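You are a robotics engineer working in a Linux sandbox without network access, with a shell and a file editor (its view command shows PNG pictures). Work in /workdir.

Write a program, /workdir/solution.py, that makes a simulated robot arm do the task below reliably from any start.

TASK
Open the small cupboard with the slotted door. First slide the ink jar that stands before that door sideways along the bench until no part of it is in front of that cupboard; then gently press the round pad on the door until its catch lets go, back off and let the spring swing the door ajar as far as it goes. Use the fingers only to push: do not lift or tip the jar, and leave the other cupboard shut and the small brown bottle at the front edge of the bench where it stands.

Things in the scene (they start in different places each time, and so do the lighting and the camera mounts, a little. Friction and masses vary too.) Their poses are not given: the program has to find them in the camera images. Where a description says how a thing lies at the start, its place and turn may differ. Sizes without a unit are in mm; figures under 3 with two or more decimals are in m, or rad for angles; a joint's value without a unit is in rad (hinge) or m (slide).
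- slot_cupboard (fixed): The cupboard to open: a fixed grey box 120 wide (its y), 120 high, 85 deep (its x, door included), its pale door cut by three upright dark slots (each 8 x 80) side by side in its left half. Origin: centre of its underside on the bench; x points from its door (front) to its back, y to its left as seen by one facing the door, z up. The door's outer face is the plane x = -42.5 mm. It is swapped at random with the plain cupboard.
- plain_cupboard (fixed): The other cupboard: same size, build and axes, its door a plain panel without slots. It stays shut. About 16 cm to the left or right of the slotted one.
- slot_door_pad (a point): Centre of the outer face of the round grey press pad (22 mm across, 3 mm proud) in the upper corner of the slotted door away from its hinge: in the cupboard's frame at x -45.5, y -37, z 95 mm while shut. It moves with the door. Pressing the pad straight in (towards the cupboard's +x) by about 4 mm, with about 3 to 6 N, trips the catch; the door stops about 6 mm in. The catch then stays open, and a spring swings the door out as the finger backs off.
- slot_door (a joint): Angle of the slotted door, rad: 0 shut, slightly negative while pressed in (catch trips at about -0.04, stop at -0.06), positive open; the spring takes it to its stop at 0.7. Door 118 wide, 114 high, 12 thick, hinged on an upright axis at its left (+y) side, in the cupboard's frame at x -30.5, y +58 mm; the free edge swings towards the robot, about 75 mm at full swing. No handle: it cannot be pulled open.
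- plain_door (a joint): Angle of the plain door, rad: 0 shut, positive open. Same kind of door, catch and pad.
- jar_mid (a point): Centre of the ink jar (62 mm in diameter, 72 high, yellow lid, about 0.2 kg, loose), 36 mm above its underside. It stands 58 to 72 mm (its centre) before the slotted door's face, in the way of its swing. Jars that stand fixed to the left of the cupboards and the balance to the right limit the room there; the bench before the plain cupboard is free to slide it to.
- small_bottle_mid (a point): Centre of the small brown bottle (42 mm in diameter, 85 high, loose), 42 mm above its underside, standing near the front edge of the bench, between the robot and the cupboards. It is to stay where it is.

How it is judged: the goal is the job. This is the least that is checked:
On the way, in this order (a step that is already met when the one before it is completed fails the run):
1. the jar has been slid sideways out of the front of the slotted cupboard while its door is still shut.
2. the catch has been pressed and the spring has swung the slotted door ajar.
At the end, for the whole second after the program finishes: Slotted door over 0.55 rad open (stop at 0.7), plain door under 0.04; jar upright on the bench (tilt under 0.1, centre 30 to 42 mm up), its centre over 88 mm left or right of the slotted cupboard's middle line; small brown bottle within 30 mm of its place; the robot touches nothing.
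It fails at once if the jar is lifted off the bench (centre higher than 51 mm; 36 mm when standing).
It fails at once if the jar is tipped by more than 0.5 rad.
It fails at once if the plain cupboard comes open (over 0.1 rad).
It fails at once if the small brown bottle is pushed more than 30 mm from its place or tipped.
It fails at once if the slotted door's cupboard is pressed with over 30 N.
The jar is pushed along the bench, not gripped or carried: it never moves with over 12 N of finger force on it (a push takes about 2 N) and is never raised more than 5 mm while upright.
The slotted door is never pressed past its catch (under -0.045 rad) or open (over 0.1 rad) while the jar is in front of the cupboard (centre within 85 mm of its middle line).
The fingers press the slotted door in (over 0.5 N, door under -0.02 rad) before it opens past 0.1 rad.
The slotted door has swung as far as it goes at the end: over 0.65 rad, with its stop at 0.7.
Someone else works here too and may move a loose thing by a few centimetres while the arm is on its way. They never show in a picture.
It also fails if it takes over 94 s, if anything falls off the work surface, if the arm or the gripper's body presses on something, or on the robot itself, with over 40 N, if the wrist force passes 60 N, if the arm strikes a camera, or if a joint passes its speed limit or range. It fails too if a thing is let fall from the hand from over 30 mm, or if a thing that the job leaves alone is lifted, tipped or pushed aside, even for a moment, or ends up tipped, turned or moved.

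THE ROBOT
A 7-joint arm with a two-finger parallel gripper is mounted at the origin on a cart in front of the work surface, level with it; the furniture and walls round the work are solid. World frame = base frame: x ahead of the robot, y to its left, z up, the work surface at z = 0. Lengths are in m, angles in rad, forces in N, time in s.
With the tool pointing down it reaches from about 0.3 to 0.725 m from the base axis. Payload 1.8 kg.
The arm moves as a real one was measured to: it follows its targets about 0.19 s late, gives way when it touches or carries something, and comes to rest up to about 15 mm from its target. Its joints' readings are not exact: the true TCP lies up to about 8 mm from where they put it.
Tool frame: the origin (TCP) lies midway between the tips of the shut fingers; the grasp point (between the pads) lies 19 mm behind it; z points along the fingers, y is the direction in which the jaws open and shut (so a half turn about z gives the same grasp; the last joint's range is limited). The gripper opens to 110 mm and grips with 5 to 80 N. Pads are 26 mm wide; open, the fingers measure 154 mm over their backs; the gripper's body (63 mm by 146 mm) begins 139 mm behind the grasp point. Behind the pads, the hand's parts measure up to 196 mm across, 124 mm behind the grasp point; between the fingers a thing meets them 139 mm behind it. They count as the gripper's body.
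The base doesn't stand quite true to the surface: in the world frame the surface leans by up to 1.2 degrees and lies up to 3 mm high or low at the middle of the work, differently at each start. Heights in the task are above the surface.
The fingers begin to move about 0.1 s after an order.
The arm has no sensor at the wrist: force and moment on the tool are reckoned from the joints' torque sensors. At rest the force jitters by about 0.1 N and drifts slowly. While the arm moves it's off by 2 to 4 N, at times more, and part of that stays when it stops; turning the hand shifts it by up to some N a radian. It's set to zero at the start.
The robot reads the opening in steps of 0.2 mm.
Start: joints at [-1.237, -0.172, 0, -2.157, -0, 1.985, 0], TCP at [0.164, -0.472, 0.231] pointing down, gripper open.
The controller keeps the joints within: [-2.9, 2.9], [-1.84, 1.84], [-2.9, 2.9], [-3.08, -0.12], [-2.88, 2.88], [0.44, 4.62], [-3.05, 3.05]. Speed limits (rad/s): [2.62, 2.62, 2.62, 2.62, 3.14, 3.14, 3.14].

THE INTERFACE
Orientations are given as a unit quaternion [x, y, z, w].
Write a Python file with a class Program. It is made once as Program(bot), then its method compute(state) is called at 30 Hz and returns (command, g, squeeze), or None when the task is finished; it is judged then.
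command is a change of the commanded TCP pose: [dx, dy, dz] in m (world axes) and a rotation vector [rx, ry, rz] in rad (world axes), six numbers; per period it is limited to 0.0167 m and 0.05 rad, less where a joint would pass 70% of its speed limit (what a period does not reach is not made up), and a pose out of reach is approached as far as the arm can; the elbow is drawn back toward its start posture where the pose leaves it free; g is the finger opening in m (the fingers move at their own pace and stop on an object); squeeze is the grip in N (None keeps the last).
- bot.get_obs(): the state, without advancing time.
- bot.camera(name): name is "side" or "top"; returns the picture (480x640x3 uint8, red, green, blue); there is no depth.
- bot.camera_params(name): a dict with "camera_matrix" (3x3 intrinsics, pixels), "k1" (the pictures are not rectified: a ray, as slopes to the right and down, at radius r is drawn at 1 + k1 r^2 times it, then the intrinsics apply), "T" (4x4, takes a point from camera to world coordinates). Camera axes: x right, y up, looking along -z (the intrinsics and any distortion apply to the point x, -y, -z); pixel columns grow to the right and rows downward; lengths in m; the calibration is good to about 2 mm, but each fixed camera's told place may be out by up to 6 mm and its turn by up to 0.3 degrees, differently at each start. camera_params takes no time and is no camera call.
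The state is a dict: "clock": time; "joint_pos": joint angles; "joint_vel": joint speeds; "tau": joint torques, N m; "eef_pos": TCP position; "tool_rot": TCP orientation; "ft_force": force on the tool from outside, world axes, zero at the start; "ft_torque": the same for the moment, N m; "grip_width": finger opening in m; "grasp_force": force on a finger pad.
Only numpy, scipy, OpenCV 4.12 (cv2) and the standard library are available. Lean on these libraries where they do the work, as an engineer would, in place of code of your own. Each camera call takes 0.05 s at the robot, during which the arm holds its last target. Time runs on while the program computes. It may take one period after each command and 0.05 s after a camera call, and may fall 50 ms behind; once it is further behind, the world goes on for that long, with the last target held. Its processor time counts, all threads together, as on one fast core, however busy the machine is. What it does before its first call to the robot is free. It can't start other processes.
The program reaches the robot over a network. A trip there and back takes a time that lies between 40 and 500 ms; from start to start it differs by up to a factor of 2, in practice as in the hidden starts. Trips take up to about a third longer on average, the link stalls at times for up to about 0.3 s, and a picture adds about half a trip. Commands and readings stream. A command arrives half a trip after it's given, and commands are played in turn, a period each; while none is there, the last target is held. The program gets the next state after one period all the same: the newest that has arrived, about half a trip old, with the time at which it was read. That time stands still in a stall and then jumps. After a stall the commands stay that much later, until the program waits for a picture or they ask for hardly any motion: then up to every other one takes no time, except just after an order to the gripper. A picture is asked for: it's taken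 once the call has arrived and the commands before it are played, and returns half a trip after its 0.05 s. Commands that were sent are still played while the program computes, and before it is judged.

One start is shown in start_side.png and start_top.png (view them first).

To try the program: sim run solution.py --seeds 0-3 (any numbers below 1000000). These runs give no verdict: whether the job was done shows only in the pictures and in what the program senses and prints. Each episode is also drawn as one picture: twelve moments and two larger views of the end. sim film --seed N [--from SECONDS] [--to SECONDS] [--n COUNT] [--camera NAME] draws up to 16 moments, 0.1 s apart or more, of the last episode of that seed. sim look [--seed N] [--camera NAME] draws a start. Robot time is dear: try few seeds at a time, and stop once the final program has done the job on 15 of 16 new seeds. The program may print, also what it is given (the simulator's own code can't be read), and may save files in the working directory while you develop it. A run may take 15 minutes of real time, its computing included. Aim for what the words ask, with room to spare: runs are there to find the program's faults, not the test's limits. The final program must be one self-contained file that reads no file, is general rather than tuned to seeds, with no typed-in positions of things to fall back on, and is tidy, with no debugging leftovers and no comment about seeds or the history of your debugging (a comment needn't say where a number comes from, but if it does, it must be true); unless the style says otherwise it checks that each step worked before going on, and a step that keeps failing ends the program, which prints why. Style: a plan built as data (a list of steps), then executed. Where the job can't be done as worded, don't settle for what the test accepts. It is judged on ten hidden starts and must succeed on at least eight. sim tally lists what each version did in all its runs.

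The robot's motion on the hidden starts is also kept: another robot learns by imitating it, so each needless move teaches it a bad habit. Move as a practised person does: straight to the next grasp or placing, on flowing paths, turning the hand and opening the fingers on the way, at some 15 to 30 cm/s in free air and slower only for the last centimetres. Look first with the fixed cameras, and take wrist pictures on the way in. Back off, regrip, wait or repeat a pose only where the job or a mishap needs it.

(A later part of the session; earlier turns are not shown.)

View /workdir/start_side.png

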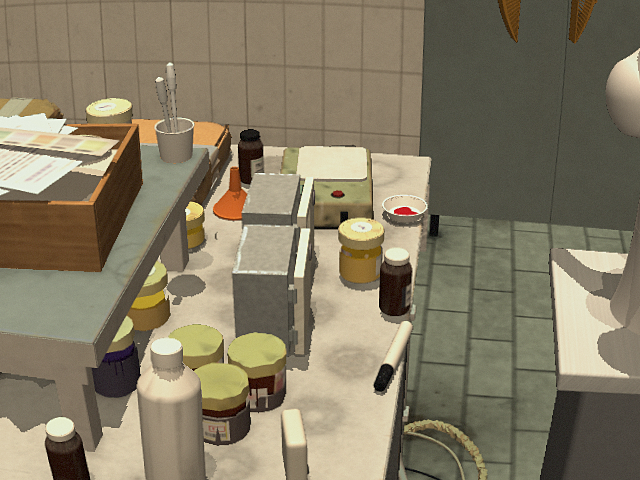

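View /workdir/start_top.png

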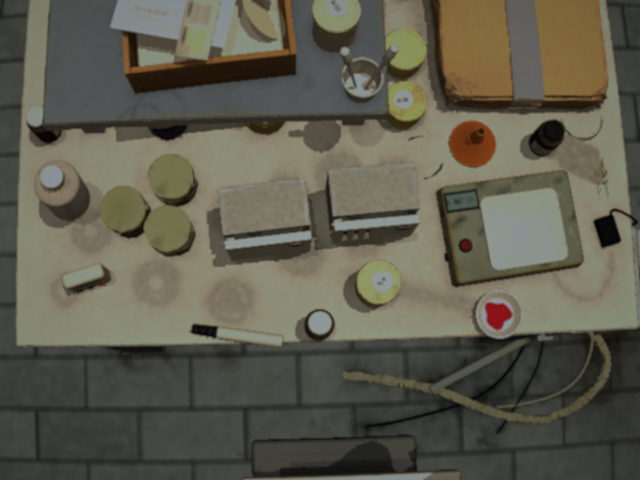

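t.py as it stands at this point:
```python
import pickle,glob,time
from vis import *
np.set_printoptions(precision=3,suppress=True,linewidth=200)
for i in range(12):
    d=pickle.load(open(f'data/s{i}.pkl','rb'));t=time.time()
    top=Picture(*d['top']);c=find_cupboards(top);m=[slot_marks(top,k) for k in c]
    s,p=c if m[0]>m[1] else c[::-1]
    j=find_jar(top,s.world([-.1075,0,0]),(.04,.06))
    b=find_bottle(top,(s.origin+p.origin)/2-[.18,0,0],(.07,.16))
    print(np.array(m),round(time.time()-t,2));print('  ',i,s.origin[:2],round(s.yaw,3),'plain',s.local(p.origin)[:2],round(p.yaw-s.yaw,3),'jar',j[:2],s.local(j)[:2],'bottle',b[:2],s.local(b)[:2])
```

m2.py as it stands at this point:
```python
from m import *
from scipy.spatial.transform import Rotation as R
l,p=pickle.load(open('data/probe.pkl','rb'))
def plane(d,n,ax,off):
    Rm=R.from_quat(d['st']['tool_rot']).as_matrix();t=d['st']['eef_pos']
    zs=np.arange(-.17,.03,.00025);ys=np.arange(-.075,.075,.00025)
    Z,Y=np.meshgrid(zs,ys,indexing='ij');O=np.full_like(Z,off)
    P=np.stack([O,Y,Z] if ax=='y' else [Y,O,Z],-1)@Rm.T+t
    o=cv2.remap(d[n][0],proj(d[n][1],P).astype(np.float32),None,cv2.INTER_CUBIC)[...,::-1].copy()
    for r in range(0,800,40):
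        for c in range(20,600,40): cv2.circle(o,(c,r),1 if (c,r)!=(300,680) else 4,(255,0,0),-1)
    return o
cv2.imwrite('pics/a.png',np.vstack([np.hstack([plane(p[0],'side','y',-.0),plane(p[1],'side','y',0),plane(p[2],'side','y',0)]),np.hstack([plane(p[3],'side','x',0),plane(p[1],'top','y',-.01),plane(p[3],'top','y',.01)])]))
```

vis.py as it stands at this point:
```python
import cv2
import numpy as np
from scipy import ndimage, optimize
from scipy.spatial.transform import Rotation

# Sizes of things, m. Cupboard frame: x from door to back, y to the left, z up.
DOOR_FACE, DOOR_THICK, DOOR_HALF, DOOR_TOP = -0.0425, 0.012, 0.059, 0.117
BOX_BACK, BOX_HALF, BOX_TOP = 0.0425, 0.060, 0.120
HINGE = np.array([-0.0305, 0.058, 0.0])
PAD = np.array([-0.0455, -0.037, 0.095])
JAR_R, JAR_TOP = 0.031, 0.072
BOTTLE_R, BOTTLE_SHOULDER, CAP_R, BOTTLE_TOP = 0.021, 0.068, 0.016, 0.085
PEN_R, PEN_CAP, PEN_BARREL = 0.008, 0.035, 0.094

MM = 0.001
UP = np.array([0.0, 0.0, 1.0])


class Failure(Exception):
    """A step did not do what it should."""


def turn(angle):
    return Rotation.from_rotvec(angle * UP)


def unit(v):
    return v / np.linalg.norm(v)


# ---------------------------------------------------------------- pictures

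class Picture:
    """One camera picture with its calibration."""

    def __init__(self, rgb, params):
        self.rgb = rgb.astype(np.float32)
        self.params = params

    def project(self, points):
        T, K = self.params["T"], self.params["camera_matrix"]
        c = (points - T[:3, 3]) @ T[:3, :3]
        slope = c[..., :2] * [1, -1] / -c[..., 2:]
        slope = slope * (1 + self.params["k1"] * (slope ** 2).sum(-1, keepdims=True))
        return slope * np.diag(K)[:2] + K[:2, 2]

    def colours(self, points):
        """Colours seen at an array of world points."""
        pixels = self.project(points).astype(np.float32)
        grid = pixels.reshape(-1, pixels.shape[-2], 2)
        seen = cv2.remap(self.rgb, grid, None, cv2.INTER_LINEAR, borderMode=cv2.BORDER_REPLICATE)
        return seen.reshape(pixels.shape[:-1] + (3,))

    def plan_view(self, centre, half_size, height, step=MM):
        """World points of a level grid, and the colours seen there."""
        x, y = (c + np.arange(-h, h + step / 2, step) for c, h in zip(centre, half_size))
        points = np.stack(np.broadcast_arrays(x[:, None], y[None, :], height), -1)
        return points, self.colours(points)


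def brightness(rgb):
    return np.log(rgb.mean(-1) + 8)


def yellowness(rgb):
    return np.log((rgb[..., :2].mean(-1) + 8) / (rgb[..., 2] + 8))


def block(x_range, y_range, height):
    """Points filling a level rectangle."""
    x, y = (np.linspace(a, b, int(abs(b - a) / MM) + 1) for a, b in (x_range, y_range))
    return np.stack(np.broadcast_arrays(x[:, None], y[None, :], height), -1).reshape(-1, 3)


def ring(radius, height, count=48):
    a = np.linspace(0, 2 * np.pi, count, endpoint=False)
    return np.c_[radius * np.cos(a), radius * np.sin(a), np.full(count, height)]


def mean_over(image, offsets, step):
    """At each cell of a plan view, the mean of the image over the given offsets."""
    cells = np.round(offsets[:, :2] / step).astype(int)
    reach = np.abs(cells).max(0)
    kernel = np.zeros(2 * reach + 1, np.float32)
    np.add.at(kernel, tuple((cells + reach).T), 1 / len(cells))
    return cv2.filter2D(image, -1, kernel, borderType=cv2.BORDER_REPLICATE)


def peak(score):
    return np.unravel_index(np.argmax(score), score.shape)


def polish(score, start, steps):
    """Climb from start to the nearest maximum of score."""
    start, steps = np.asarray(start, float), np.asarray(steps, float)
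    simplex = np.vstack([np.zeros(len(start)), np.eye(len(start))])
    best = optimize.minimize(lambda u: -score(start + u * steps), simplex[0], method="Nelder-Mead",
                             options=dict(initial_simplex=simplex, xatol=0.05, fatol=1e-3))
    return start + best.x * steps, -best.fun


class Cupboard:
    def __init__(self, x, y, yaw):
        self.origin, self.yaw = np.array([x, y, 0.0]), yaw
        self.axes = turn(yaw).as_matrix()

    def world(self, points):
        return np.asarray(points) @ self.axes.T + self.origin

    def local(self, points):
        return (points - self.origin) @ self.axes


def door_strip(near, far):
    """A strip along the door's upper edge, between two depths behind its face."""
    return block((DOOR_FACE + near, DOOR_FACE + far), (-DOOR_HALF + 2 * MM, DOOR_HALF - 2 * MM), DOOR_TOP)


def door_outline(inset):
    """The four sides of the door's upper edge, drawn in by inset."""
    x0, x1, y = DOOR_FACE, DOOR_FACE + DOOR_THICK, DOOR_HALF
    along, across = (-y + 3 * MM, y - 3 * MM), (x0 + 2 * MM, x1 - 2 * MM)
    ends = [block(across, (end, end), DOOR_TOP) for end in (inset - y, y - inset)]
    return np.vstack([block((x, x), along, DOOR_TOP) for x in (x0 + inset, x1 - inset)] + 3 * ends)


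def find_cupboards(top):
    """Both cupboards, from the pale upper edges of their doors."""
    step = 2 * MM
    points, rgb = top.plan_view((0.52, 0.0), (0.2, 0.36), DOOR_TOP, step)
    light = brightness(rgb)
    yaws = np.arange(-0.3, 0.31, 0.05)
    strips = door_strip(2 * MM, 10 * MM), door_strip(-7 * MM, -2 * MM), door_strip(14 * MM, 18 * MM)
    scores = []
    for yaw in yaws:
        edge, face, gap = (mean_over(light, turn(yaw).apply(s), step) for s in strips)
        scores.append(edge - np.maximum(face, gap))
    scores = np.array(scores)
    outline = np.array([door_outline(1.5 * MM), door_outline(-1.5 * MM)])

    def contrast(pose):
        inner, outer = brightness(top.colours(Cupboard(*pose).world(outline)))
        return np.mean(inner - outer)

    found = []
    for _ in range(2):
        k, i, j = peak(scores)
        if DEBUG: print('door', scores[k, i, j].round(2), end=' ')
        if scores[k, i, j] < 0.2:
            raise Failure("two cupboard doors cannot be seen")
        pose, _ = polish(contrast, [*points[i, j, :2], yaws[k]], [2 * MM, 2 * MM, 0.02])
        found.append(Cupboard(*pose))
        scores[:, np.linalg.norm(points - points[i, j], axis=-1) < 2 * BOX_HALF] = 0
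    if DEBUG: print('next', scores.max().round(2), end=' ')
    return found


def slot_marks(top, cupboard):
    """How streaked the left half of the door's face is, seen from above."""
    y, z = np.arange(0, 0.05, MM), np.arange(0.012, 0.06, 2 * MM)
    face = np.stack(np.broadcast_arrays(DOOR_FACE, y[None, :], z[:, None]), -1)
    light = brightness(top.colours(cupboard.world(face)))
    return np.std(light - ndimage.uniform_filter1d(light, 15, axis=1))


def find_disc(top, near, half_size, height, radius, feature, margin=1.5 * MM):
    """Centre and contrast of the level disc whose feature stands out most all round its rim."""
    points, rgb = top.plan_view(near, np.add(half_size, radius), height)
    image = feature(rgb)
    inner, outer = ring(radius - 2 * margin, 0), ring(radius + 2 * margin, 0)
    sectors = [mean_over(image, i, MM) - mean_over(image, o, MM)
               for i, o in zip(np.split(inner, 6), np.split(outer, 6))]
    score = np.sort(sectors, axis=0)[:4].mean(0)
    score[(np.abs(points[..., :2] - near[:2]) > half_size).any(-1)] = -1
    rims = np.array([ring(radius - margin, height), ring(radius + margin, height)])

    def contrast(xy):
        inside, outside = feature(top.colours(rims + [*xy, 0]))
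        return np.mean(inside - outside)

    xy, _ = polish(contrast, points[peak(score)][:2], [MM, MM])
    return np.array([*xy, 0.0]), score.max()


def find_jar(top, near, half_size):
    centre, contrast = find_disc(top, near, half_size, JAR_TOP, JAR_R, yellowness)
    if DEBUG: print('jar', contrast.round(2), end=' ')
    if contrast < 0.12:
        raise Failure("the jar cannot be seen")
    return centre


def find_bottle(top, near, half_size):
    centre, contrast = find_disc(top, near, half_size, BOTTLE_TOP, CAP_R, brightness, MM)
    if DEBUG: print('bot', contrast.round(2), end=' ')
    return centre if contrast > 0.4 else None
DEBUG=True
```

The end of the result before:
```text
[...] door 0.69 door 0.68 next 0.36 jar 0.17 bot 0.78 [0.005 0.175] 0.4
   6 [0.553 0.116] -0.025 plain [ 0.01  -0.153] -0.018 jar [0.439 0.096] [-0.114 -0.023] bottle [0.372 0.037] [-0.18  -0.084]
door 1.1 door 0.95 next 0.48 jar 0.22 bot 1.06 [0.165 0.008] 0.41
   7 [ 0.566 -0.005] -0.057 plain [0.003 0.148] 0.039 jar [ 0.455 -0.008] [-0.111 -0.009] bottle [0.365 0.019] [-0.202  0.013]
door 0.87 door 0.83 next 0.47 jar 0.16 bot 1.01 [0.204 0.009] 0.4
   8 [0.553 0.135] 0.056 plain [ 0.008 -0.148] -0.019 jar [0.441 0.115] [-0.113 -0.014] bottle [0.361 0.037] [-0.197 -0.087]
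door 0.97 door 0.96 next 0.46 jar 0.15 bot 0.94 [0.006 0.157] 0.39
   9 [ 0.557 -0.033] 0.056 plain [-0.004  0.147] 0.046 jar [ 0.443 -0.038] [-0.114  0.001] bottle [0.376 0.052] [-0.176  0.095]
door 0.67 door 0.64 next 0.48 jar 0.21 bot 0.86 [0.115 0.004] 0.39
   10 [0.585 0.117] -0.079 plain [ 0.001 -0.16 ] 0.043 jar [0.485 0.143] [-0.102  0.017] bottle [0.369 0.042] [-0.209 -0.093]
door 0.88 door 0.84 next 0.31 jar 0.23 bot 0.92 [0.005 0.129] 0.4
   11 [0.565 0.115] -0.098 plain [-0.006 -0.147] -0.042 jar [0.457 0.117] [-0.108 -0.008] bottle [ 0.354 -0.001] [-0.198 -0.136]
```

```bash
cd /workdir; cat > t2.py <<'E'
import pickle
from vis import *
ims=[];ys=[]
for i in range(12):
    d=pickle.load(open(f'data/s{i}.pkl','rb'));top=Picture(*d['top'])
    P,rgb=top.plan_view((.48,.04),(.15,.30),.06,.00125)
    y=cv2.GaussianBlur(yellowness(rgb),(0,0),1);y=y-np.median(y)
    o=np.clip(y*500+60,0,255)[...,None].repeat(3,-1);o[y>.14,0]=0
    ims.append(o[::-1,::-1])
cv2.imwrite('pics/a.png',np.vstack([np.hstack(ims[i:i+3]) for i in range(0,12,3)]))
# triangulate a few hand-picked pixels (seed 2)
d=pickle.load(open('data/s2.pkl','rb'));top=Picture(*d['top']);side=Picture(*d['side'])
def tri(o,sp):
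    tp=top.project(np.array([.70-o[1]*.0005,.36-o[0]*.0005,.117]));sp=np.array(sp)/4+[190,150]-.4
    r=optimize.least_squares(lambda p:np.r_[top.project(p)-tp,side.project(p)-sp],[.5,0,.05]);return r.x.round(4),r.fun.round(1)
print('jar',tri((443,527),(597,630)),'fixed',tri((224,388),(296,830)),'button',tri((1039,459),(613,200)),'plate',tri((1105,525),(725,145)),'bottle',tri((687,663),(865,402)),'door',tri((338,380),(347,575)))
E
python3 t2.py
```

View /workdir/pics/a.png

```text
jar (array([0.4448, 0.1428, 0.0618]), array([-0.1, -1.1,  1. ,  0.1])) fixed (array([0.5167, 0.2569, 0.0631]), array([-0.1, -0.8,  0.7,  0.1])) button (array([ 0.4831, -0.1711,  0.0413]), array([-0.1, -1. ,  1. ,  0.1])) plate (array([ 0.4458, -0.2046,  0.0499]), array([-0., -0.,  0.,  0.])) bottle (array([0.3729, 0.0158, 0.0727]), array([-0.1, -1. ,  0.9,  0.1])) door (array([0.5122, 0.192 , 0.1093]), array([-0.1, -0.6,  0.5,  0.1]))
[ WARN:0@0.832] global loadsave.cpp:1063 imwrite_ Unsupported depth image for selected encoder is fallbacked to CV_8U.
```

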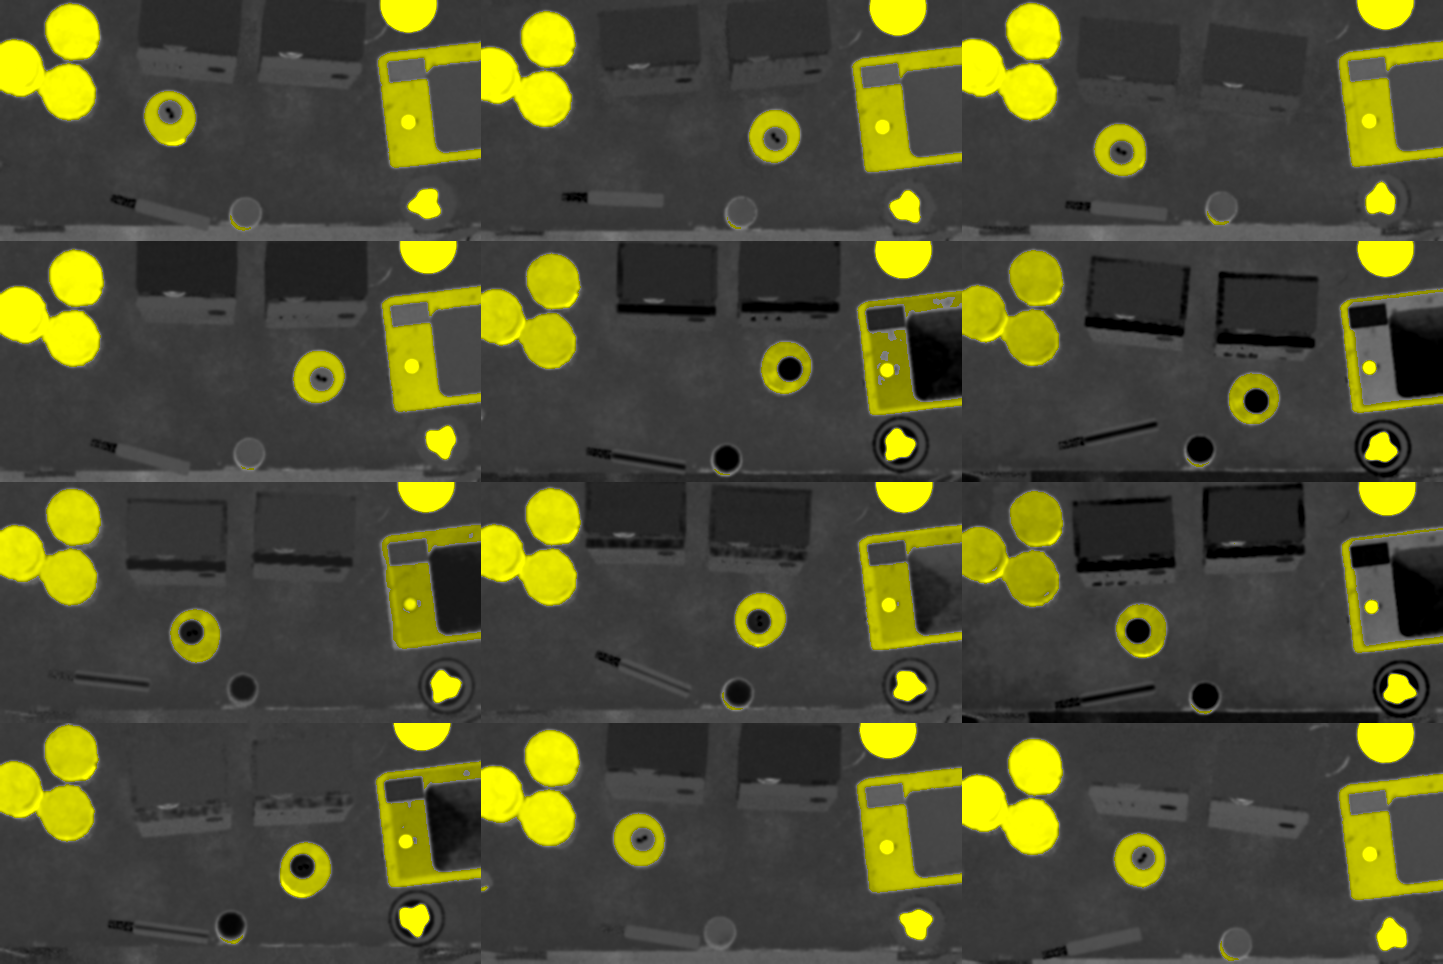

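```bash
cd /workdir; cat > t2.py <<'E'
import pickle
from vis import *
np.set_printoptions(precision=2,suppress=True,linewidth=200)
def st(px):
    px=px.reshape(-1,3)+4;rg=np.log(px[:,0]/px[:,1]);gb=np.log(px[:,1]/px[:,2]);m=gb>.45
    return np.percentile(rg[m],[5,50,95]),np.percentile(gb[m],[5,50,95]),m.sum()
import vis;vis.DEBUG=False
for i in range(12):
    d=pickle.load(open(f'data/s{i}.pkl','rb'));top=Picture(*d['top']);side=Picture(*d['side'])
    c=find_cupboards(top);s=max(c,key=lambda k:slot_marks(top,k));j=find_jar(top,s.world([-.1075,0,0]),(.04,.06))
    u,v=side.project(j+[0,0,.035]).astype(int)
    a=side.rgb[:70,450:600]
    print(i,'finger',*(st(a) if (np.log((a[...,1]+4)/(a[...,2]+4))>.45).any() else []),'jar',*st(side.rgb[v-20:v+25,u-20:u+20]))
l,p=pickle.load(open('data/probe.pkl','rb'))
print(st(p[1]['top'][0][225:305,175:220].astype(float)),st(p[3]['top'][0][240:280,385:445].astype(float)),st(p[1]['side'][0][200:285,300:400].astype(float)),st(p[2]['side'][0][160:250,345:420].astype(float)))
E
python3 t2.py
```

```text
0 finger [0.28 0.32 0.38] [0.69 0.86 1.19] 1600 jar [0.16 0.2  0.24] [0.6  0.72 1.8 ] 725
1 finger [0.32 0.36 0.41] [0.7  0.88 1.16] 1323 jar [0.17 0.25 0.28] [0.5  1.47 1.87] 495
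2 finger [0.28 0.33 0.41] [0.69 0.89 1.22] 1176 jar [0.14 0.22 0.25] [0.58 1.47 2.07] 470
3 finger [0.28 0.33 0.39] [0.64 0.84 1.16] 949 jar [0.16 0.21 0.25] [0.58 1.3  1.99] 613
4 finger [0.27 0.33 0.38] [0.58 0.78 1.06] 2151 jar [0.16 0.2  0.24] [0.52 0.84 1.04] 494
5 finger [0.31 0.37 0.44] [0.65 0.89 1.26] 564 jar [0.18 0.26 0.29] [0.56 1.4  1.75] 565
6 finger [0.29 0.33 0.41] [0.69 0.92 1.43] 1064 jar [0.17 0.21 0.25] [0.6  1.26 1.72] 743
7 finger [0.27 0.31 0.37] [0.65 0.83 1.16] 1569 jar [0.14 0.19 0.22] [0.59 0.9  1.21] 408
8 finger [0.32 0.38 0.45] [0.67 0.9  1.25] 1009 jar [0.18 0.22 0.25] [0.51 0.72 0.86] 451
9 finger [0.28 0.33 0.39] [0.63 0.79 1.05] 1235 jar [0.16 0.2  0.23] [0.49 0.86 1.02] 620
10 finger [0.3  0.34 0.39] [0.63 0.77 0.96] 1995 jar [0.16 0.18 0.21] [0.46 0.53 0.75] 681
11 finger [0.31 0.35 0.42] [0.74 0.9  1.23] 1629 jar [0.16 0.19 0.22] [0.52 0.62 1.03] 583
(array([0.3 , 0.34, 0.36]), array([0.65, 0.9 , 1.03]), np.int64(1762)) (array([0.32, 0.35, 0.36]), array([0.71, 0.91, 0.97]), np.int64(1430)) (array([0.29, 0.33, 0.37]), array([0.69, 0.85, 1.06]), np.int64(4008)) (array([0.29, 0.33, 0.36]), array([0.72, 0.87, 1.02]), np.int64(4104))
```

```bash
cd /workdir; cat > solution.py <<'E'
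"""Slide the ink jar aside, then press the slotted cupboard's door so that it springs open.

Things are placed in the frame that the top camera gives them. The side camera and the arm
are both tied to that frame by sight: the camera by the doors, the arm by its orange fingers.
"""
from collections import deque, namedtuple

import cv2
import numpy as np
from scipy import ndimage, optimize, signal
from scipy.spatial.transform import Rotation

MM = 0.001
UP = np.array([0.0, 0.0, 1.0])

# Things. Cupboard frame: x from the door to the back, y to the left, z up.
DOOR_FACE, DOOR_THICK, DOOR_HALF, DOOR_TOP, DOOR_STOP = -0.0425, 0.012, 0.059, 0.117, 0.7
BOX_FRONT, BOX_BACK, BOX_HALF, BOX_TOP = -0.0245, 0.0425, 0.060, 0.120
HINGE = np.array([-0.0305, 0.058, 0.0])
PAD = np.array([-0.0455, -0.037, 0.095])
JAR_R, JAR_TOP, JAR_BEFORE_DOOR = 0.031, 0.072, 0.065
BOTTLE_R, BOTTLE_SHOULDER, CAP_R, BOTTLE_TOP = 0.021, 0.070, 0.016, 0.085
PEN_R, PEN_CAP, PEN_BARREL = 0.009, 0.035, 0.094
CLUTTER_TOP = 0.075

# Hand. A finger is a wedge: its thickness at several depths behind the tip.
FINGER_HALF = 0.013
FINGER_DEPTH = [0.0, 0.020, 0.040, 0.060, 0.084, 0.123, 0.158]
FINGER_THICK = [0.002, 0.0125, 0.022, 0.029, 0.037, 0.041, 0.043]
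BODY_HALF = (0.0315, 0.073)
JAWS_AHEAD = Rotation.from_matrix([[0, -1, 0], [-1, 0, 0], [0, 0, -1]])
JAWS_ACROSS = Rotation.from_matrix([[1, 0, 0], [0, -1, 0], [0, 0, -1]])

# Motion.
RATE = 30
FAST, NEAR, SLIDE, TOUCH, PRESS = 0.28, 0.14, 0.08, 0.04, 0.015    # m/s
TURN_SPEED = 1.1                                                    # rad/s
CRADLE = 0.024          # finger opening that steers the jar while pushing it
TIP_HEIGHT = 0.015      # of the lowest corner of the fingers while pushing
ROOM = 0.020            # clearance beyond which more is of no use
JAR_GOAL, JAR_CLEAR = 0.116, 0.097      # jar centre from the cupboard's middle line
LOOK_HEIGHT, LOOK_LEAN = 0.115, 0.5     # a pose in which both cameras see fingers and jar
PRESS_LEAN, PRESS_STANDOFF = 0.45, 0.032
PRESS_FORCE, PRESS_DEPTH = 7.0, 0.016


class Failure(Exception):
    """A step did not do what it should."""


def turn(angle):
    return Rotation.from_rotvec(np.multiply.outer(angle, UP))


def ramp(value, low, high):
    return np.clip((value - low) / (high - low), 0, 1)


def block(x_range, y_range, height):
    """Points filling a level rectangle."""
    x, y = (np.linspace(a, b, int(abs(b - a) / MM) + 1) for a, b in (x_range, y_range))
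    return np.stack(np.broadcast_arrays(x[:, None], y[None, :], height), -1).reshape(-1, 3)


def ring(radius, height, count=48):
    a = np.linspace(0, 2 * np.pi, count, endpoint=False)
    return np.c_[radius * np.cos(a), radius * np.sin(a), np.full(count, height)]


def finger_points(opening, length, count):
    """Points along the edges of each of the two fingers, in the tool frame."""
    depth = np.linspace(0, length, count)
    inner = np.full(count, opening / 2)
    outer = inner + np.interp(depth, FINGER_DEPTH, FINGER_THICK)
    edges = [(-FINGER_HALF, inner), (FINGER_HALF, inner), (-FINGER_HALF, outer), (0, outer), (FINGER_HALF, outer)]
    finger = np.vstack([np.c_[np.full(count, x), y, -depth] for x, y in edges])
    return np.array([finger, finger * [1, -1, 1]])


class Cupboard:
    def __init__(self, x, y, yaw):
        self.origin, self.yaw = np.array([x, y, 0.0]), yaw
        self.axes = turn(yaw).as_matrix()

    def world(self, points):
        return np.asarray(points) @ self.axes.T + self.origin

    def local(self, points):
        return (points - self.origin) @ self.axes


# ------------------------------------------------------------------ seeing

class Picture:
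    """One camera picture with its calibration and a correction to that, in pixels."""

    def __init__(self, rgb, params, shift=(0.0, 0.0)):
        self.rgb, self.params, self.shift = rgb.astype(np.float32), params, np.asarray(shift)

    def project(self, points):
        T, K = self.params["T"], self.params["camera_matrix"]
        c = (points - T[:3, 3]) @ T[:3, :3]
        slope = c[..., :2] * [1, -1] / -c[..., 2:]
        slope = slope * (1 + self.params["k1"] * (slope ** 2).sum(-1, keepdims=True))
        return slope * np.diag(K)[:2] + K[:2, 2] + self.shift

    def sample(self, pixels):
        grid = pixels.astype(np.float32).reshape(-1, pixels.shape[-2], 2)
        seen = cv2.remap(self.rgb, grid, None, cv2.INTER_LINEAR, borderMode=cv2.BORDER_REPLICATE)
        return seen.reshape(pixels.shape[:-1] + (3,))

    def colours(self, points):
        return self.sample(self.project(points))

    def plan_view(self, centre, half_size, height, step=MM):
        """The points of a level grid, and the colours seen there."""
        x, y = (c + np.arange(-h, h + step / 2, step) for c, h in zip(centre, half_size))
        points = np.stack(np.broadcast_arrays(x[:, None], y[None, :], height), -1)
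        return points, self.colours(points)

    def contrast_map(self, inner, outer, feature, reach):
        """Mean feature at the inner pixels less that at the outer, for every shift within reach."""
        pixels = np.vstack([inner, outer])
        low, high = np.floor(pixels.min(0)).astype(int), np.ceil(pixels.max(0)).astype(int) + 2
        kernel = np.zeros((high - low)[::-1], np.float32)
        weight = np.r_[np.ones(len(inner)), -np.ones(len(outer))] / len(inner)
        cell, part = np.divmod(pixels - low, 1)
        for corner in np.ndindex(2, 2):
            share = np.abs(1 - np.array(corner) - part).prod(1)
            np.add.at(kernel, tuple((cell + corner).astype(int).T[::-1]), weight * share)
        window = np.stack(np.meshgrid(*(np.arange(a - reach, b + reach) for a, b in zip(low, high))), -1)
        return cv2.matchTemplate(feature(self.sample(window)), kernel, cv2.TM_CCORR)


def brightness(rgb):
    return np.log(rgb.mean(-1) + 8)


def yellowness(rgb):
    return np.log((rgb[..., :2].mean(-1) + 8) / (rgb[..., 2] + 8))


def finger_colour(rgb):
    red, green, blue = np.moveaxis(np.log(rgb + 4), -1, 0)
    return ramp(red - green, 0.22, 0.29) * ramp(red - green, 0.62, 0.5) * ramp(green - blue, 0.3, 0.65)


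def jar_colour(rgb):
    """Yellow counts for the jar; the fingers, which may hide it, count half."""
    red, green, blue = np.moveaxis(np.log(rgb + 4), -1, 0)
    return ramp(green - blue, 0.15, 0.5) * (1 - 0.5 * ramp(red - green, 0.26, 0.31))


def mean_over(image, offsets, step):
    """At each cell of a plan view, the mean of the image over the given offsets."""
    cells = np.round(offsets[:, :2] / step).astype(int)
    reach = np.abs(cells).max(0)
    kernel = np.zeros(2 * reach + 1, np.float32)
    np.add.at(kernel, tuple((cells + reach).T), 1 / len(cells))
    return cv2.filter2D(image, -1, kernel, borderType=cv2.BORDER_REPLICATE)


def peak(score):
    return np.unravel_index(np.argmax(score), score.shape)


def polish(score, start, steps):
    """Climb from start to the nearest maximum of score."""
    simplex = np.vstack([np.zeros(len(start)), np.eye(len(start))])
    best = optimize.minimize(lambda u: -score(start + u * steps), simplex[0], method="Nelder-Mead",
                             options=dict(initial_simplex=simplex, xatol=0.05, fatol=1e-3))
    return start + best.x * steps


def door_outline(inset):
    """The four sides of a door's upper edge, drawn in by inset; the short ones count threefold."""
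    x0, x1, y = DOOR_FACE, DOOR_FACE + DOOR_THICK, DOOR_HALF
    sides = [block((x, x), (3 * MM - y, y - 3 * MM), DOOR_TOP) for x in (x0 + inset, x1 - inset)]
    ends = [block((x0 + 2 * MM, x1 - 2 * MM), (end, end), DOOR_TOP) for end in (inset - y, y - inset)]
    return np.vstack(sides + 3 * ends)


DOOR_RIM = np.array([door_outline(1.5 * MM), door_outline(-1.5 * MM)])


def door_contrast(picture, cupboard, angle=0.0):
    """How well the pale upper edge of a door shows at this angle."""
    rim = (DOOR_RIM - HINGE) @ turn(-angle).as_matrix().T + HINGE
    inner, outer = brightness(picture.colours(cupboard.world(rim)))
    return np.mean(inner - outer)


def find_cupboards(top):
    """Both cupboards, anywhere within reach, from the pale upper edges of their doors."""
    step = 2 * MM
    points, rgb = top.plan_view((0.52, 0.0), (0.2, 0.36), DOOR_TOP, step)
    light = brightness(rgb)
    strips = [block(DOOR_FACE + np.array(depths) * MM, (2 * MM - DOOR_HALF, DOOR_HALF - 2 * MM), 0)
              for depths in ((2, 10), (-7, -2), (14, 18))]
    yaws = np.arange(-0.3, 0.31, 0.05)
    scores = []
    for yaw in yaws:
        edge, face, gap = (mean_over(light, turn(yaw).apply(strip), step) for strip in strips)
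        scores.append(edge - np.maximum(face, gap))
    scores = np.array(scores)
    found, allowed = [], True
    for _ in range(2):
        k, i, j = peak(scores * allowed)
        if scores[k, i, j] < 0.3:
            raise Failure("two cupboard doors cannot be seen")
        pose = polish(lambda p: door_contrast(top, Cupboard(*p)),
                      np.r_[points[i, j, :2], yaws[k]], np.array([step, step, 0.02]))
        found.append(Cupboard(*pose))
        apart = np.abs(found[0].local(points))
        allowed = (apart[..., 0] < 0.05) & (np.abs(apart[..., 1] - 0.16) < 0.04)
    return found


def slot_marks(top, cupboard):
    """How streaked the left half of a door's face is."""
    y, z = np.arange(0, 0.05, MM), np.arange(0.012, 0.06, 2 * MM)
    face = np.stack(np.broadcast_arrays(DOOR_FACE, y[None, :], z[:, None]), -1)
    light = brightness(top.colours(cupboard.world(face)))
    return np.std(light - ndimage.uniform_filter1d(light, 15, axis=1))


def side_camera_shift(side, cupboards):
    """The shift, in pixels, that lays the cupboards found from above on those in the side picture."""
    brink = [block((BOX_FRONT, BOX_BACK), (y, y), BOX_TOP - drop)
             for y, drop in ((BOX_HALF - 3 * MM, 0), (BOX_HALF, 2 * MM))]
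    rim = np.concatenate([DOOR_RIM, brink], axis=1)
    inner, outer = side.project(np.concatenate([c.world(rim) for c in cupboards], axis=1))
    reach = 16
    start = np.array(peak(side.contrast_map(inner, outer, brightness, reach))[::-1]) - reach
    return polish(lambda s: np.mean(brightness(side.sample(inner + s)) - brightness(side.sample(outer + s))),
                  start, np.full(2, 0.5))


def find_disc(top, near, half_size, height, radius, feature):
    """Centre and contrast of the level disc whose feature stands out best all round its rim."""
    points, rgb = top.plan_view(near, np.add(half_size, radius), height)
    image = feature(rgb)
    inner, outer = (np.split(ring(radius + d, 0), 6) for d in (-2.5 * MM, 2.5 * MM))
    sectors = [mean_over(image, i, MM) - mean_over(image, o, MM) for i, o in zip(inner, outer)]
    score = np.sort(sectors, axis=0)[:4].mean(0)
    score[(np.abs(points[..., :2] - near[:2]) > half_size).any(-1)] = 0
    return points[peak(score)] * [1, 1, 0], score.max()


def find_bottle(top, near, half_size):
    """The bottle, by its white cap on the dark glass; None if it is not to be seen."""
    centre, contrast = find_disc(top, near, half_size, BOTTLE_TOP, CAP_R, brightness)
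    return centre if contrast > 0.6 else None


def find_pen(top, near, half_size):
    """Points along the marker pen, white with a black cap; None if it is not to be seen."""
    step = 3 * MM
    points, rgb = top.plan_view(near, half_size, PEN_R, step)
    light = brightness(rgb)
    cap = block((4 * MM - PEN_CAP, -4 * MM), (-4 * MM, 4 * MM), 0)
    barrel = block((4 * MM, PEN_BARREL - 4 * MM), (-3 * MM, 3 * MM), 0)
    yaws = np.arange(0, 2 * np.pi, 0.08)
    scores = []
    for yaw in yaws:
        dark, pale, left, right, cap_left, cap_right = (
            mean_over(light, turn(yaw).apply(part + [0, y, 0]), step)
            for part, y in ((cap, 0), (barrel, 0), (barrel, 0.012), (barrel, -0.012), (cap, 0.014), (cap, -0.014)))
        scores.append(np.minimum(pale, np.minimum(cap_left, cap_right)) - dark + 2 * pale - left - right)
    scores = np.array(scores)
    k, i, j = peak(scores)
    if scores[k, i, j] < 0.6:
        return None
    return points[i, j] + turn(yaws[k]).apply(block((PEN_R - PEN_CAP, PEN_BARREL - PEN_R), (0, 0), 0))


def outline(picture, body, keep=None):
    """Pixels just inside and just outside the silhouette of a convex body."""
    pixels = picture.project(body)
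    corners = cv2.convexHull(pixels.astype(np.float32), returnPoints=False)[:, 0]
    inner, outer = [], []
    for a, b in zip(corners, np.roll(corners, -1)):
        edge = pixels[b] - pixels[a]
        length = np.linalg.norm(edge)
        if length < 0.5 or (keep is not None and not (keep[a] or keep[b])):
            continue
        count = max(1, round(length))
        line = pixels[a] + np.outer((np.arange(count) + 0.5) / count, edge)
        normal = 1.5 * np.array([edge[1], -edge[0]]) / length
        inner.append(line - normal)
        outer.append(line + normal)
    return np.vstack(inner), np.vstack(outer)


def locate(pictures, bodies, feature, spans, keep=None, doubt=0.0):
    """The displacement, within spans, that best lays the bodies' silhouettes on all the pictures.

    Returns it with the contrast reached in each picture. doubt is the cost of a squared metre of it.
    """
    centre = np.mean(bodies, axis=(0, 1))
    views = []
    for picture in pictures:
        inner, outer = (np.vstack(part) for part in zip(*(outline(picture, body, keep) for body in bodies)))
        reach = int(1.2 * np.linalg.norm(spans) / MM)
        views.append((picture, reach - picture.project(centre), picture.contrast_map(inner, outer, feature, reach)))

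    def contrasts(moves):
        return np.array([ndimage.map_coordinates(scores, (picture.project(centre + moves) + origin).T[::-1], order=1)
                         for picture, origin, scores in views])

    best = np.zeros(3)
    for half, step in ((np.array(spans), 2 * MM), (np.minimum(spans, 2 * MM), 0.5 * MM)):
        moves = best + np.stack(np.meshgrid(*(np.arange(-h, h + step / 2, step) for h in half)), -1).reshape(-1, 3)
        best = moves[np.argmax(contrasts(moves).sum(0) - doubt * (moves ** 2).sum(1))]
    return best, contrasts(best[None])[:, 0]


def track_jar(pictures, near):
    """The jar, up to some centimetres from where it is thought to be."""
    body = np.vstack([ring(JAR_R - MM, 0.002), ring(JAR_R, JAR_TOP - 0.002)]) + near
    move, contrast = locate(pictures, [body], jar_colour, (0.06, 0.07, 0))
    if contrast.sum() < 0.3:
        raise Failure("the jar cannot be seen")
    return near + move


def find_fingers(picture_poses, opening):
    """How far the fingers are, in the pictures, from where the arm says."""
    pictures, position, rotation = picture_poses
    model = finger_points(opening, 0.075, 9)
    keep = model[0, :, 2] > -0.074
    if opening < 0.005:
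        model, keep = model.reshape(1, -1, 3), np.tile(keep, 2)
    bodies = model @ rotation.as_matrix().T + position
    move, contrast = locate(pictures, bodies, finger_colour, (0.026, 0.026, 0.026), keep, doubt=100)
    if contrast.max() < 0.3:
        raise Failure("the fingers cannot be seen")
    return move


# ------------------------------------------------------------------ planning the slide

class Obstacles:
    """What stands round the jar's way, as upright prisms on a plan of the bench."""
    STEP = 2 * MM

    def __init__(self, top, cupboards, jar):
        middle = np.mean([c.world([DOOR_FACE - JAR_BEFORE_DOOR, 0, 0]) for c in cupboards], axis=0)
        self.points, rgb = top.plan_view(middle, (0.14, 0.3), CLUTTER_TOP, self.STEP)
        tint = cv2.GaussianBlur(yellowness(rgb), (0, 0), 0.7)
        clutter = tint - np.median(tint) > 0.11
        clutter &= np.linalg.norm((self.points - jar)[..., :2], axis=-1) > JAR_R + 0.012
        clutter &= np.abs(self.points[..., 1] - middle[1]) > 0.13
        clutter = ndimage.binary_opening(clutter, np.ones((3, 3)))
        boxes = False
        for cupboard in cupboards:
            x, y, _ = np.moveaxis(cupboard.local(self.points), -1, 0)
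            boxes = boxes | ((x > PAD[0]) & (x < BOX_BACK) & (np.abs(y) < BOX_HALF))
        self.prisms = {name: (self.distance_to(mask), height)
                       for name, mask, height in (("clutter", clutter, CLUTTER_TOP), ("cupboards", boxes, BOX_TOP))}

    def distance_to(self, mask):
        """Signed distance to the masked cells."""
        if not mask.any():
            return np.ones(mask.shape)
        outside, inside = ndimage.distance_transform_edt(~mask), ndimage.distance_transform_edt(mask)
        return np.where(mask, 0.5 - inside, outside - 0.5) * self.STEP

    def place(self, name, centres, radius, height):
        offsets = self.points[..., None, :2] - np.atleast_2d(centres)[::4, :2]
        self.prisms[name] = (np.sqrt((offsets ** 2).sum(-1).min(-1)) - radius, height)

    def clearance(self, points):
        """Distance of every point from every prism."""
        cells = np.moveaxis((points - self.points[0, 0])[..., :2], -1, 0) / self.STEP
        result = []
        for plan, height in self.prisms.values():
            beside, above = ndimage.map_coordinates(plan, cells, order=1, mode="nearest"), points[..., 2] - height
            result.append(np.hypot(beside.clip(0), above.clip(0)) + np.maximum(beside, above).clip(max=0))
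        return np.array(result)


class Slide:
    """The jar's way along the bench, and the hand's poses behind it, with the most room all round.

    The fingers stand a little apart, so that the round jar rides between their tips. Free to choose are
    the jar's drift towards the doors, the gap left on coming down, and the hand's angles at either end.
    """
    #                       drift       gap    yaw         lean back     lean to robot
    USUAL = np.array([0.000, 0.000, 0.014, 0.0, 0.0, 0.25, 0.25, 0.10, 0.10])
    SCALE = np.array([0.010, 0.012, 0.002, 0.1, 0.1, 0.15, 0.15, 0.12, 0.12])
    LOW = np.array([-0.045, -0.045, 0.005, -0.6, -0.6, 0.08, 0.08, -0.2, -0.2])
    HIGH = np.array([0.045, 0.045, 0.016, 0.6, 0.6, 0.50, 0.50, 0.35, 0.35])
    HAND = np.vstack([*finger_points(CRADLE, 0.15, 13),
                      block(np.multiply((-1, 1), BODY_HALF[0]), np.multiply((-1, 1), BODY_HALF[1]), -0.158)[::131]])

    def __init__(self, cupboard, side, jar, obstacles):
        self.cupboard, self.side, self.obstacles = cupboard, side, obstacles
        self.start = cupboard.local(jar)
        fit = optimize.least_squares(self.costs, self.USUAL, bounds=(self.LOW, self.HIGH), x_scale=self.SCALE,
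                                     diff_step=None, ftol=0.01, max_nfev=15)
        self.jar, self.positions, self.rotations, _ = self.course(fit.x)
        self.room = self.clearances(self.jar, self.positions, self.rotations).min()
        self.choice = fit.x

    def hand(self, yaw, lean, side_lean):
        angles = np.stack([self.side * lean, -side_lean, self.cupboard.yaw + yaw], -1)
        return Rotation.from_euler("xyz", angles) * JAWS_AHEAD

    def course(self, choice):
        """Jar centres, TCP positions, hand rotations and steering angles; the first pose stands off."""
        bend, drift, gap = choice[:3]
        u = np.r_[0, np.linspace(0, 1, 7)]
        yaw, lean, side_lean = (a + (b - a) * u for a, b in choice[3:].reshape(3, 2))
        length = max(JAR_GOAL - self.side * self.start[1], 0.02)
        way = np.c_[4 * u * (1 - u) * bend + u * drift, self.side * length * u, 0 * u]
        steer = yaw + self.side * np.arctan2(4 * (1 - 2 * u) * bend + drift, length)
        jar = self.cupboard.world(self.start + way)
        rotations = self.hand(yaw, lean, side_lean)
        ahead = turn(self.cupboard.yaw + yaw).apply([0, self.side, 0])
        behind = np.sqrt(JAR_R ** 2 - (CRADLE / 2) ** 2) + np.r_[gap, np.zeros(len(u) - 1)]
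        positions = jar - behind[:, None] * ahead - rotations.apply([-self.side * FINGER_HALF, 0, 0])
        positions[:, 2] = TIP_HEIGHT + FINGER_HALF * np.sin(lean) + CRADLE / 2 * np.abs(np.sin(side_lean))
        return jar, positions, rotations, steer

    def clearances(self, jar, positions, rotations):
        hand = self.HAND @ rotations.as_matrix().transpose(0, 2, 1) + positions[:, None]
        return np.c_[self.obstacles.clearance(hand).min(-1), self.obstacles.clearance(jar[2:]) - JAR_R]

    def costs(self, choice):
        jar, positions, rotations, steer = self.course(choice)
        squeeze = (ROOM - self.clearances(jar, positions, rotations)).clip(0) / ROOM
        return np.r_[10 * squeeze.ravel() ** 2, (steer / 0.25) ** 2, 0.5 * (choice - self.USUAL) / self.SCALE]


# ------------------------------------------------------------------ moving

class Arm:
    """Streams smooth paths to the robot and trims away the arm's sag and drag."""
    TRIM_GAIN, TRIM_LIMIT, TRIM_SPEED = 1.2, 0.018, 0.16

    def __init__(self, state):
        self.state = state
        self.position = np.array(state["eef_pos"])      # where the fingertips are wanted
        self.rotation = Rotation.from_quat(state["tool_rot"])
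        self.opening = state["grip_width"]
        self.sent = self.position.copy()
        self.offset = np.zeros(3)                       # seen position less measured position
        self.trim = np.zeros(3)
        self.recent = deque([self.position] * 2, maxlen=RATE)

    @property
    def tip(self):
        return self.state["eef_pos"] + self.offset

    def correct(self, offset):
        """Take on a newly seen offset without moving."""
        self.position = self.position + offset - self.offset
        self.offset = offset
        self.trim = self.sent - self.state["eef_pos"]
        self.position = self.tip
        self.recent.extend([self.position] * RATE)

    def command(self, position, rotation, trimming=True):
        """One period's command. The trim answers to the distance from the recent path, not to the lag."""
        self.recent.append(position)
        path = np.array(self.recent)
        legs = np.diff(path, axis=0)
        along = ((self.tip - path[:-1]) * legs).sum(1) / ((legs ** 2).sum(1) + 1e-12)
        errors = path[:-1] + along.clip(0, 1)[:, None] * legs - self.tip
        if trimming and np.linalg.norm(legs, axis=1).max() * RATE < self.TRIM_SPEED:
            error = errors[np.argmin((errors ** 2).sum(1))]
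            self.trim = (self.trim + self.TRIM_GAIN / RATE * error).clip(-self.TRIM_LIMIT, self.TRIM_LIMIT)
        target = position - self.offset + self.trim
        change = np.r_[target - self.sent, (rotation * self.rotation.inv()).as_rotvec()]
        self.sent, self.position, self.rotation = target, position, rotation
        return change, self.opening, 20.0

    def follow(self, waypoints, blend=0.4):
        """Pass (position, rotation, speed) waypoints in one motion, rounding corners over blend seconds."""
        base = self.rotation
        poses, times = [np.r_[self.position, 0, 0, 0]], [0.0]
        for position, rotation, speed in waypoints:
            poses.append(np.r_[position, (rotation * base.inv()).as_rotvec()])
            leg = poses[-1] - poses[-2]
            times.append(times[-1] + max(np.linalg.norm(leg[:3]) / speed, np.linalg.norm(leg[3:]) / TURN_SPEED, 0.01))
        window = signal.windows.hann(round(blend * RATE) + 2)[1:-1]
        clock = np.arange(1 - len(window), times[-1] * RATE + len(window)) / RATE
        path = np.array([np.convolve(np.interp(clock, times, column), window / window.sum(), "valid")
                         for column in np.transpose(poses)]).T
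        for pose in path[1:]:
            yield self.command(pose[:3], Rotation.from_rotvec(pose[3:]) * base)

    def hold(self, seconds, trimming=True):
        for _ in range(round(seconds * RATE)):
            yield self.command(self.position, self.rotation, trimming)


# ------------------------------------------------------------------ the job

Step = namedtuple("Step", "name actions check tries")


class Program:
    def __init__(self, bot):
        self.bot = bot
        self.arm = None
        self.side_shift = (0.0, 0.0)
        self.press_depth = PRESS_DEPTH
        plan = [
            Step("survey the bench", [self.survey], self.check_jar_in_front, tries=2),
            Step("slide the jar aside", [self.reach_for_jar, self.slide_jar], self.check_jar_clear, tries=3),
            Step("open the door", [self.press_pad, self.back_off], self.check_door_open, tries=3),
        ]
        self.commands = self.execute(plan)

    def compute(self, state):
        self.arm = self.arm or Arm(state)
        self.arm.state = state
        return next(self.commands, None)

    def execute(self, plan):
        for step in plan:
            for attempt in range(1, step.tries + 1):
                try:
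                    for action in step.actions:
                        yield from action() or ()
                    step.check()
                    break
                except Failure as failure:
                    print(f"{step.name}, try {attempt}: {failure}")
            else:
                print(f"Stopped: could not {step.name}.")
                return
        print("Done: the jar is aside and the door is open.")

    def picture(self, name):
        shift = self.side_shift if name == "side" else (0.0, 0.0)
        return Picture(self.bot.camera(name), self.bot.camera_params(name), shift)

    def look_at_hand(self):
        """Take both pictures, and find the fingers and the jar in them."""
        pictures = [self.picture("top"), self.picture("side")]
        state = self.arm.state = self.bot.get_obs()
        pose = (pictures, state["eef_pos"], Rotation.from_quat(state["tool_rot"]))
        self.arm.correct(find_fingers(pose, state["grip_width"]))
        self.jar = track_jar(pictures, self.jar)
        return pictures

    def note_bottle(self, bottle):
        self.bottle = bottle
        self.obstacles.place("bottle", bottle, BOTTLE_R, BOTTLE_SHOULDER)
        self.obstacles.place("cap", bottle, CAP_R, BOTTLE_TOP)

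    def survey(self):
        self.side_shift = (0.0, 0.0)
        top, side = self.picture("top"), self.picture("side")
        cupboards = self.plain, self.slotted = sorted(find_cupboards(top), key=lambda c: slot_marks(top, c))
        self.side = np.sign(self.slotted.local(self.plain.origin)[1])
        self.side_shift = side.shift = side_camera_shift(side, cupboards)
        self.jar = track_jar([top, side], self.slotted.world([DOOR_FACE - JAR_BEFORE_DOOR, 0, 0]))
        self.obstacles = Obstacles(top, cupboards, self.jar)
        front = np.mean([c.world([-0.18, 0, 0]) for c in cupboards], axis=0)
        bottle = find_bottle(top, front, (0.08, 0.18))
        if bottle is None:
            raise Failure("the small bottle cannot be seen")
        self.note_bottle(bottle)
        pen = find_pen(top, front, (0.09, 0.26))
        if pen is not None:
            self.obstacles.place("pen", pen, PEN_R, 2 * PEN_R)

    def check_jar_in_front(self):
        x, y, _ = self.slotted.local(self.jar)
        if x > DOOR_FACE - JAR_R + 0.005 or abs(y) > BOX_HALF + JAR_R:
            raise Failure("the jar was not found before the slotted door")

    def reach_for_jar(self):
        """Swing over to just above the jar's far side, and look again: things may have been moved."""
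        arm = self.arm
        slide = Slide(self.slotted, self.side, self.jar, self.obstacles)
        hover = np.r_[slide.positions[0, :2], LOOK_HEIGHT]
        rotation = slide.hand(0.0, LOOK_LEAN, 0.1)
        away = arm.position - hover
        over = hover + 0.2 * away * [1, 1, 0] + min(0.045, 0.2 * np.linalg.norm(away)) * UP
        partly = Rotation.from_rotvec(0.15 * (arm.rotation * rotation.inv()).as_rotvec()) * rotation
        arm.opening = CRADLE
        yield from arm.follow([(over, partly, FAST), (hover, rotation, 0.7 * FAST)], blend=0.7)
        yield from arm.hold(0.15)
        top, _ = self.look_at_hand()
        bottle = find_bottle(top, self.bottle, (0.05, 0.05))
        if bottle is not None:
            self.note_bottle(bottle)

    def slide_jar(self):
        """Come down beside the jar, push it aside, and go on up to the pad."""
        arm = self.arm
        slide = self.slide = Slide(self.slotted, self.side, self.jar, self.obstacles)
        if slide.room < 0:
            raise Failure("there is no room to slide the jar")
        positions, rotations = slide.positions, slide.rotations
        speeds = [NEAR, TOUCH, 0.7 * SLIDE] + [SLIDE] * (len(positions) - 3)
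        way = [(np.r_[positions[0, :2], JAR_TOP], rotations[0], NEAR), *zip(positions, rotations, speeds)]
        yield from arm.follow(way)
        self.jar = slide.jar[-1]
        off = positions[-1] - self.slotted.axes[:, 1] * self.side * 0.012
        yield from arm.follow([(off + 0.012 * UP, rotations[-1], SLIDE),
                               (np.r_[off[:2], BOTTLE_TOP + 0.01], rotations[-1], NEAR)])
        arm.opening = 0.0
        yield from arm.follow([(*self.press_pose(PRESS_STANDOFF, 0.015), NEAR)])
        yield from arm.hold(0.15)
        self.look_at_hand()

    def check_jar_clear(self):
        aside = abs(self.slotted.local(self.jar)[1])
        if aside < JAR_CLEAR:
            raise Failure(f"the jar is only {aside / MM:.0f} mm from the cupboard's middle line")

    def press_pose(self, before, above=0.0):
        """The pose that puts the leading corner of the shut fingertips this far before and above the pad."""
        rotation = Rotation.from_euler("yz", [-PRESS_LEAN, self.slotted.yaw]) * JAWS_ACROSS
        return self.slotted.world(PAD + [-before, 0, above]) - rotation.apply([FINGER_HALF, 0, 0]), rotation

    def press_pad(self):
        arm = self.arm
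        inward = self.slotted.axes[:, 0]
        forces = deque(maxlen=8)
        way = [(*self.press_pose(0.018), SLIDE), (*self.press_pose(0.006), TOUCH),
               (*self.press_pose(-self.press_depth), PRESS)]
        rest = None
        for command in arm.follow(way):
            yield command
            forces.append(-arm.state["ft_force"] @ inward)
            if (self.press_pose(0)[0] - arm.tip) @ inward > 0.005:
                rest = np.mean(forces)
            elif rest is not None and np.mean(list(forces)[-3:]) - rest > PRESS_FORCE:
                break
        yield from arm.hold(0.3, trimming=False)

    def back_off(self):
        yield from self.arm.follow([(*self.press_pose(0.015), SLIDE), (*self.press_pose(0.04, 0.015), NEAR),
                                    (*self.press_pose(0.07, 0.065), NEAR)])
        yield from self.arm.hold(0.5)

    def check_door_open(self):
        side = self.picture("side")
        angles = np.arange(0, DOOR_STOP + 0.1, 0.01)
        angle = angles[np.argmax([door_contrast(side, self.slotted, a) for a in angles])]
        if angle < DOOR_STOP - 0.05:
            raise Failure(f"the door stands at {angle:.2f} rad")
E
cat > devtail.py <<'E'

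import pickle, time, hashlib
np.set_printoptions(precision=4,suppress=True,linewidth=200)
_P=Program
_loc=locate
def locate(*a,**k):
    r=_loc(*a,**k); print('  locate',a[2].__name__,r[0]*1000,r[1].round(2)); return r
_S=Slide.__init__
def _si(s,*a):
    _S(s,*a); print('  slide start',s.start[:2],'room',round(s.room*1000,1),s.choice.round(3))
Slide.__init__=_si
class Program(_P):
    def __init__(s,bot):
        s.log=[];s.pics=[];super().__init__(bot)
    def picture(s,n):
        p=super().picture(n);st=s.bot.get_obs();s.pics.append((n,p.rgb.astype(np.uint8),p.params,p.shift,st));return p
    def compute(s,st):
        c=super().compute(st);a=s.arm
        s.log.append(dict(st=st,pos=a.position,sent=a.sent,off=a.offset,rot=a.rotation.as_quat(),npic=len(s.pics),cmd=None if c is None else c[0]))
        if c is None:
            k=s.slotted;h='%03d_%03d'%(k.origin[0]*1000,(k.origin[1]*1000)%1000)
            print('log',h,'side',s.side,'shift',s.side_shift,'jar',k.local(s.jar),'bottle',k.local(s.bottle))
            pickle.dump(dict(log=s.log,pics=s.pics,cup=(*k.origin[:2],k.yaw),plain=(*s.plain.origin[:2],s.plain.yaw),side=s.side,jar=s.jar,bottle=s.bottle),open(f'data/run_{h}.pkl','wb'))
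        return c
E
cat > t.py <<'E'
import pickle,time,sys
exec(open('solution.py').read()+open('devtail.py').read())
class Bot:
    def __init__(s,d): s.d=d
    def camera(s,n): return s.d[n][0]
    def camera_params(s,n): return s.d[n][1]
    def get_obs(s): return s.d['st']
_fp=find_pen
def find_pen(*a):
    global pen;t=time.time();pen=_fp(*a);print('  pen t',round(time.time()-t,2),pen is not None);return pen
cv2.setNumThreads(1)
T=[];S=[]
for i in range(12):
    d=pickle.load(open(f'data/s{i}.pkl','rb'));t=time.time();print(i)
    p=Program(Bot(d));p.survey();t1=time.time();sl=Slide(p.slotted,p.side,p.jar,p.obstacles);print('  t',round(t1-t,2),round(time.time()-t1,2),p.side_shift)
    for n,L,(x0,y0) in (('top',T,(150,130)),('side',S,(150,140))):
        pic=p.picture(n);o=cv2.resize(d[n][0][y0:y0+240,x0:x0+320,::-1],None,fx=2,fy=2,interpolation=cv2.INTER_CUBIC)
        def dr(P,c):
            for u in pic.project(P): cv2.circle(o,tuple(np.round((u-[x0,y0]+.25)*2).astype(int)),0,c,-1)
        for k in (p.plain,p.slotted): dr(k.world(door_outline(0)[::3]),(0,0,255))
        dr(ring(JAR_R,JAR_TOP)+p.jar,(255,0,0));dr(ring(CAP_R,BOTTLE_TOP)+p.bottle,(255,0,0))
        if pen is not None: dr(pen,(255,0,255))
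        dr(ring(JAR_R,0)+sl.jar[-1],(0,255,0));dr(sl.jar,(0,255,0));dr(p.slotted.world(PAD+ring(.011,0)[:,[2,0,1]]),(0,255,255))
        if n=='top': dr(Slide.HAND@sl.rotations[0].as_matrix().T+sl.positions[0],(0,128,255))
        L.append(o)
for n,L in (('a',T),('b',S)): cv2.imwrite(f'pics/{n}.png',np.vstack([np.hstack(L[i:i+3]) for i in range(0,12,3)]))
E
python3 t.py
```

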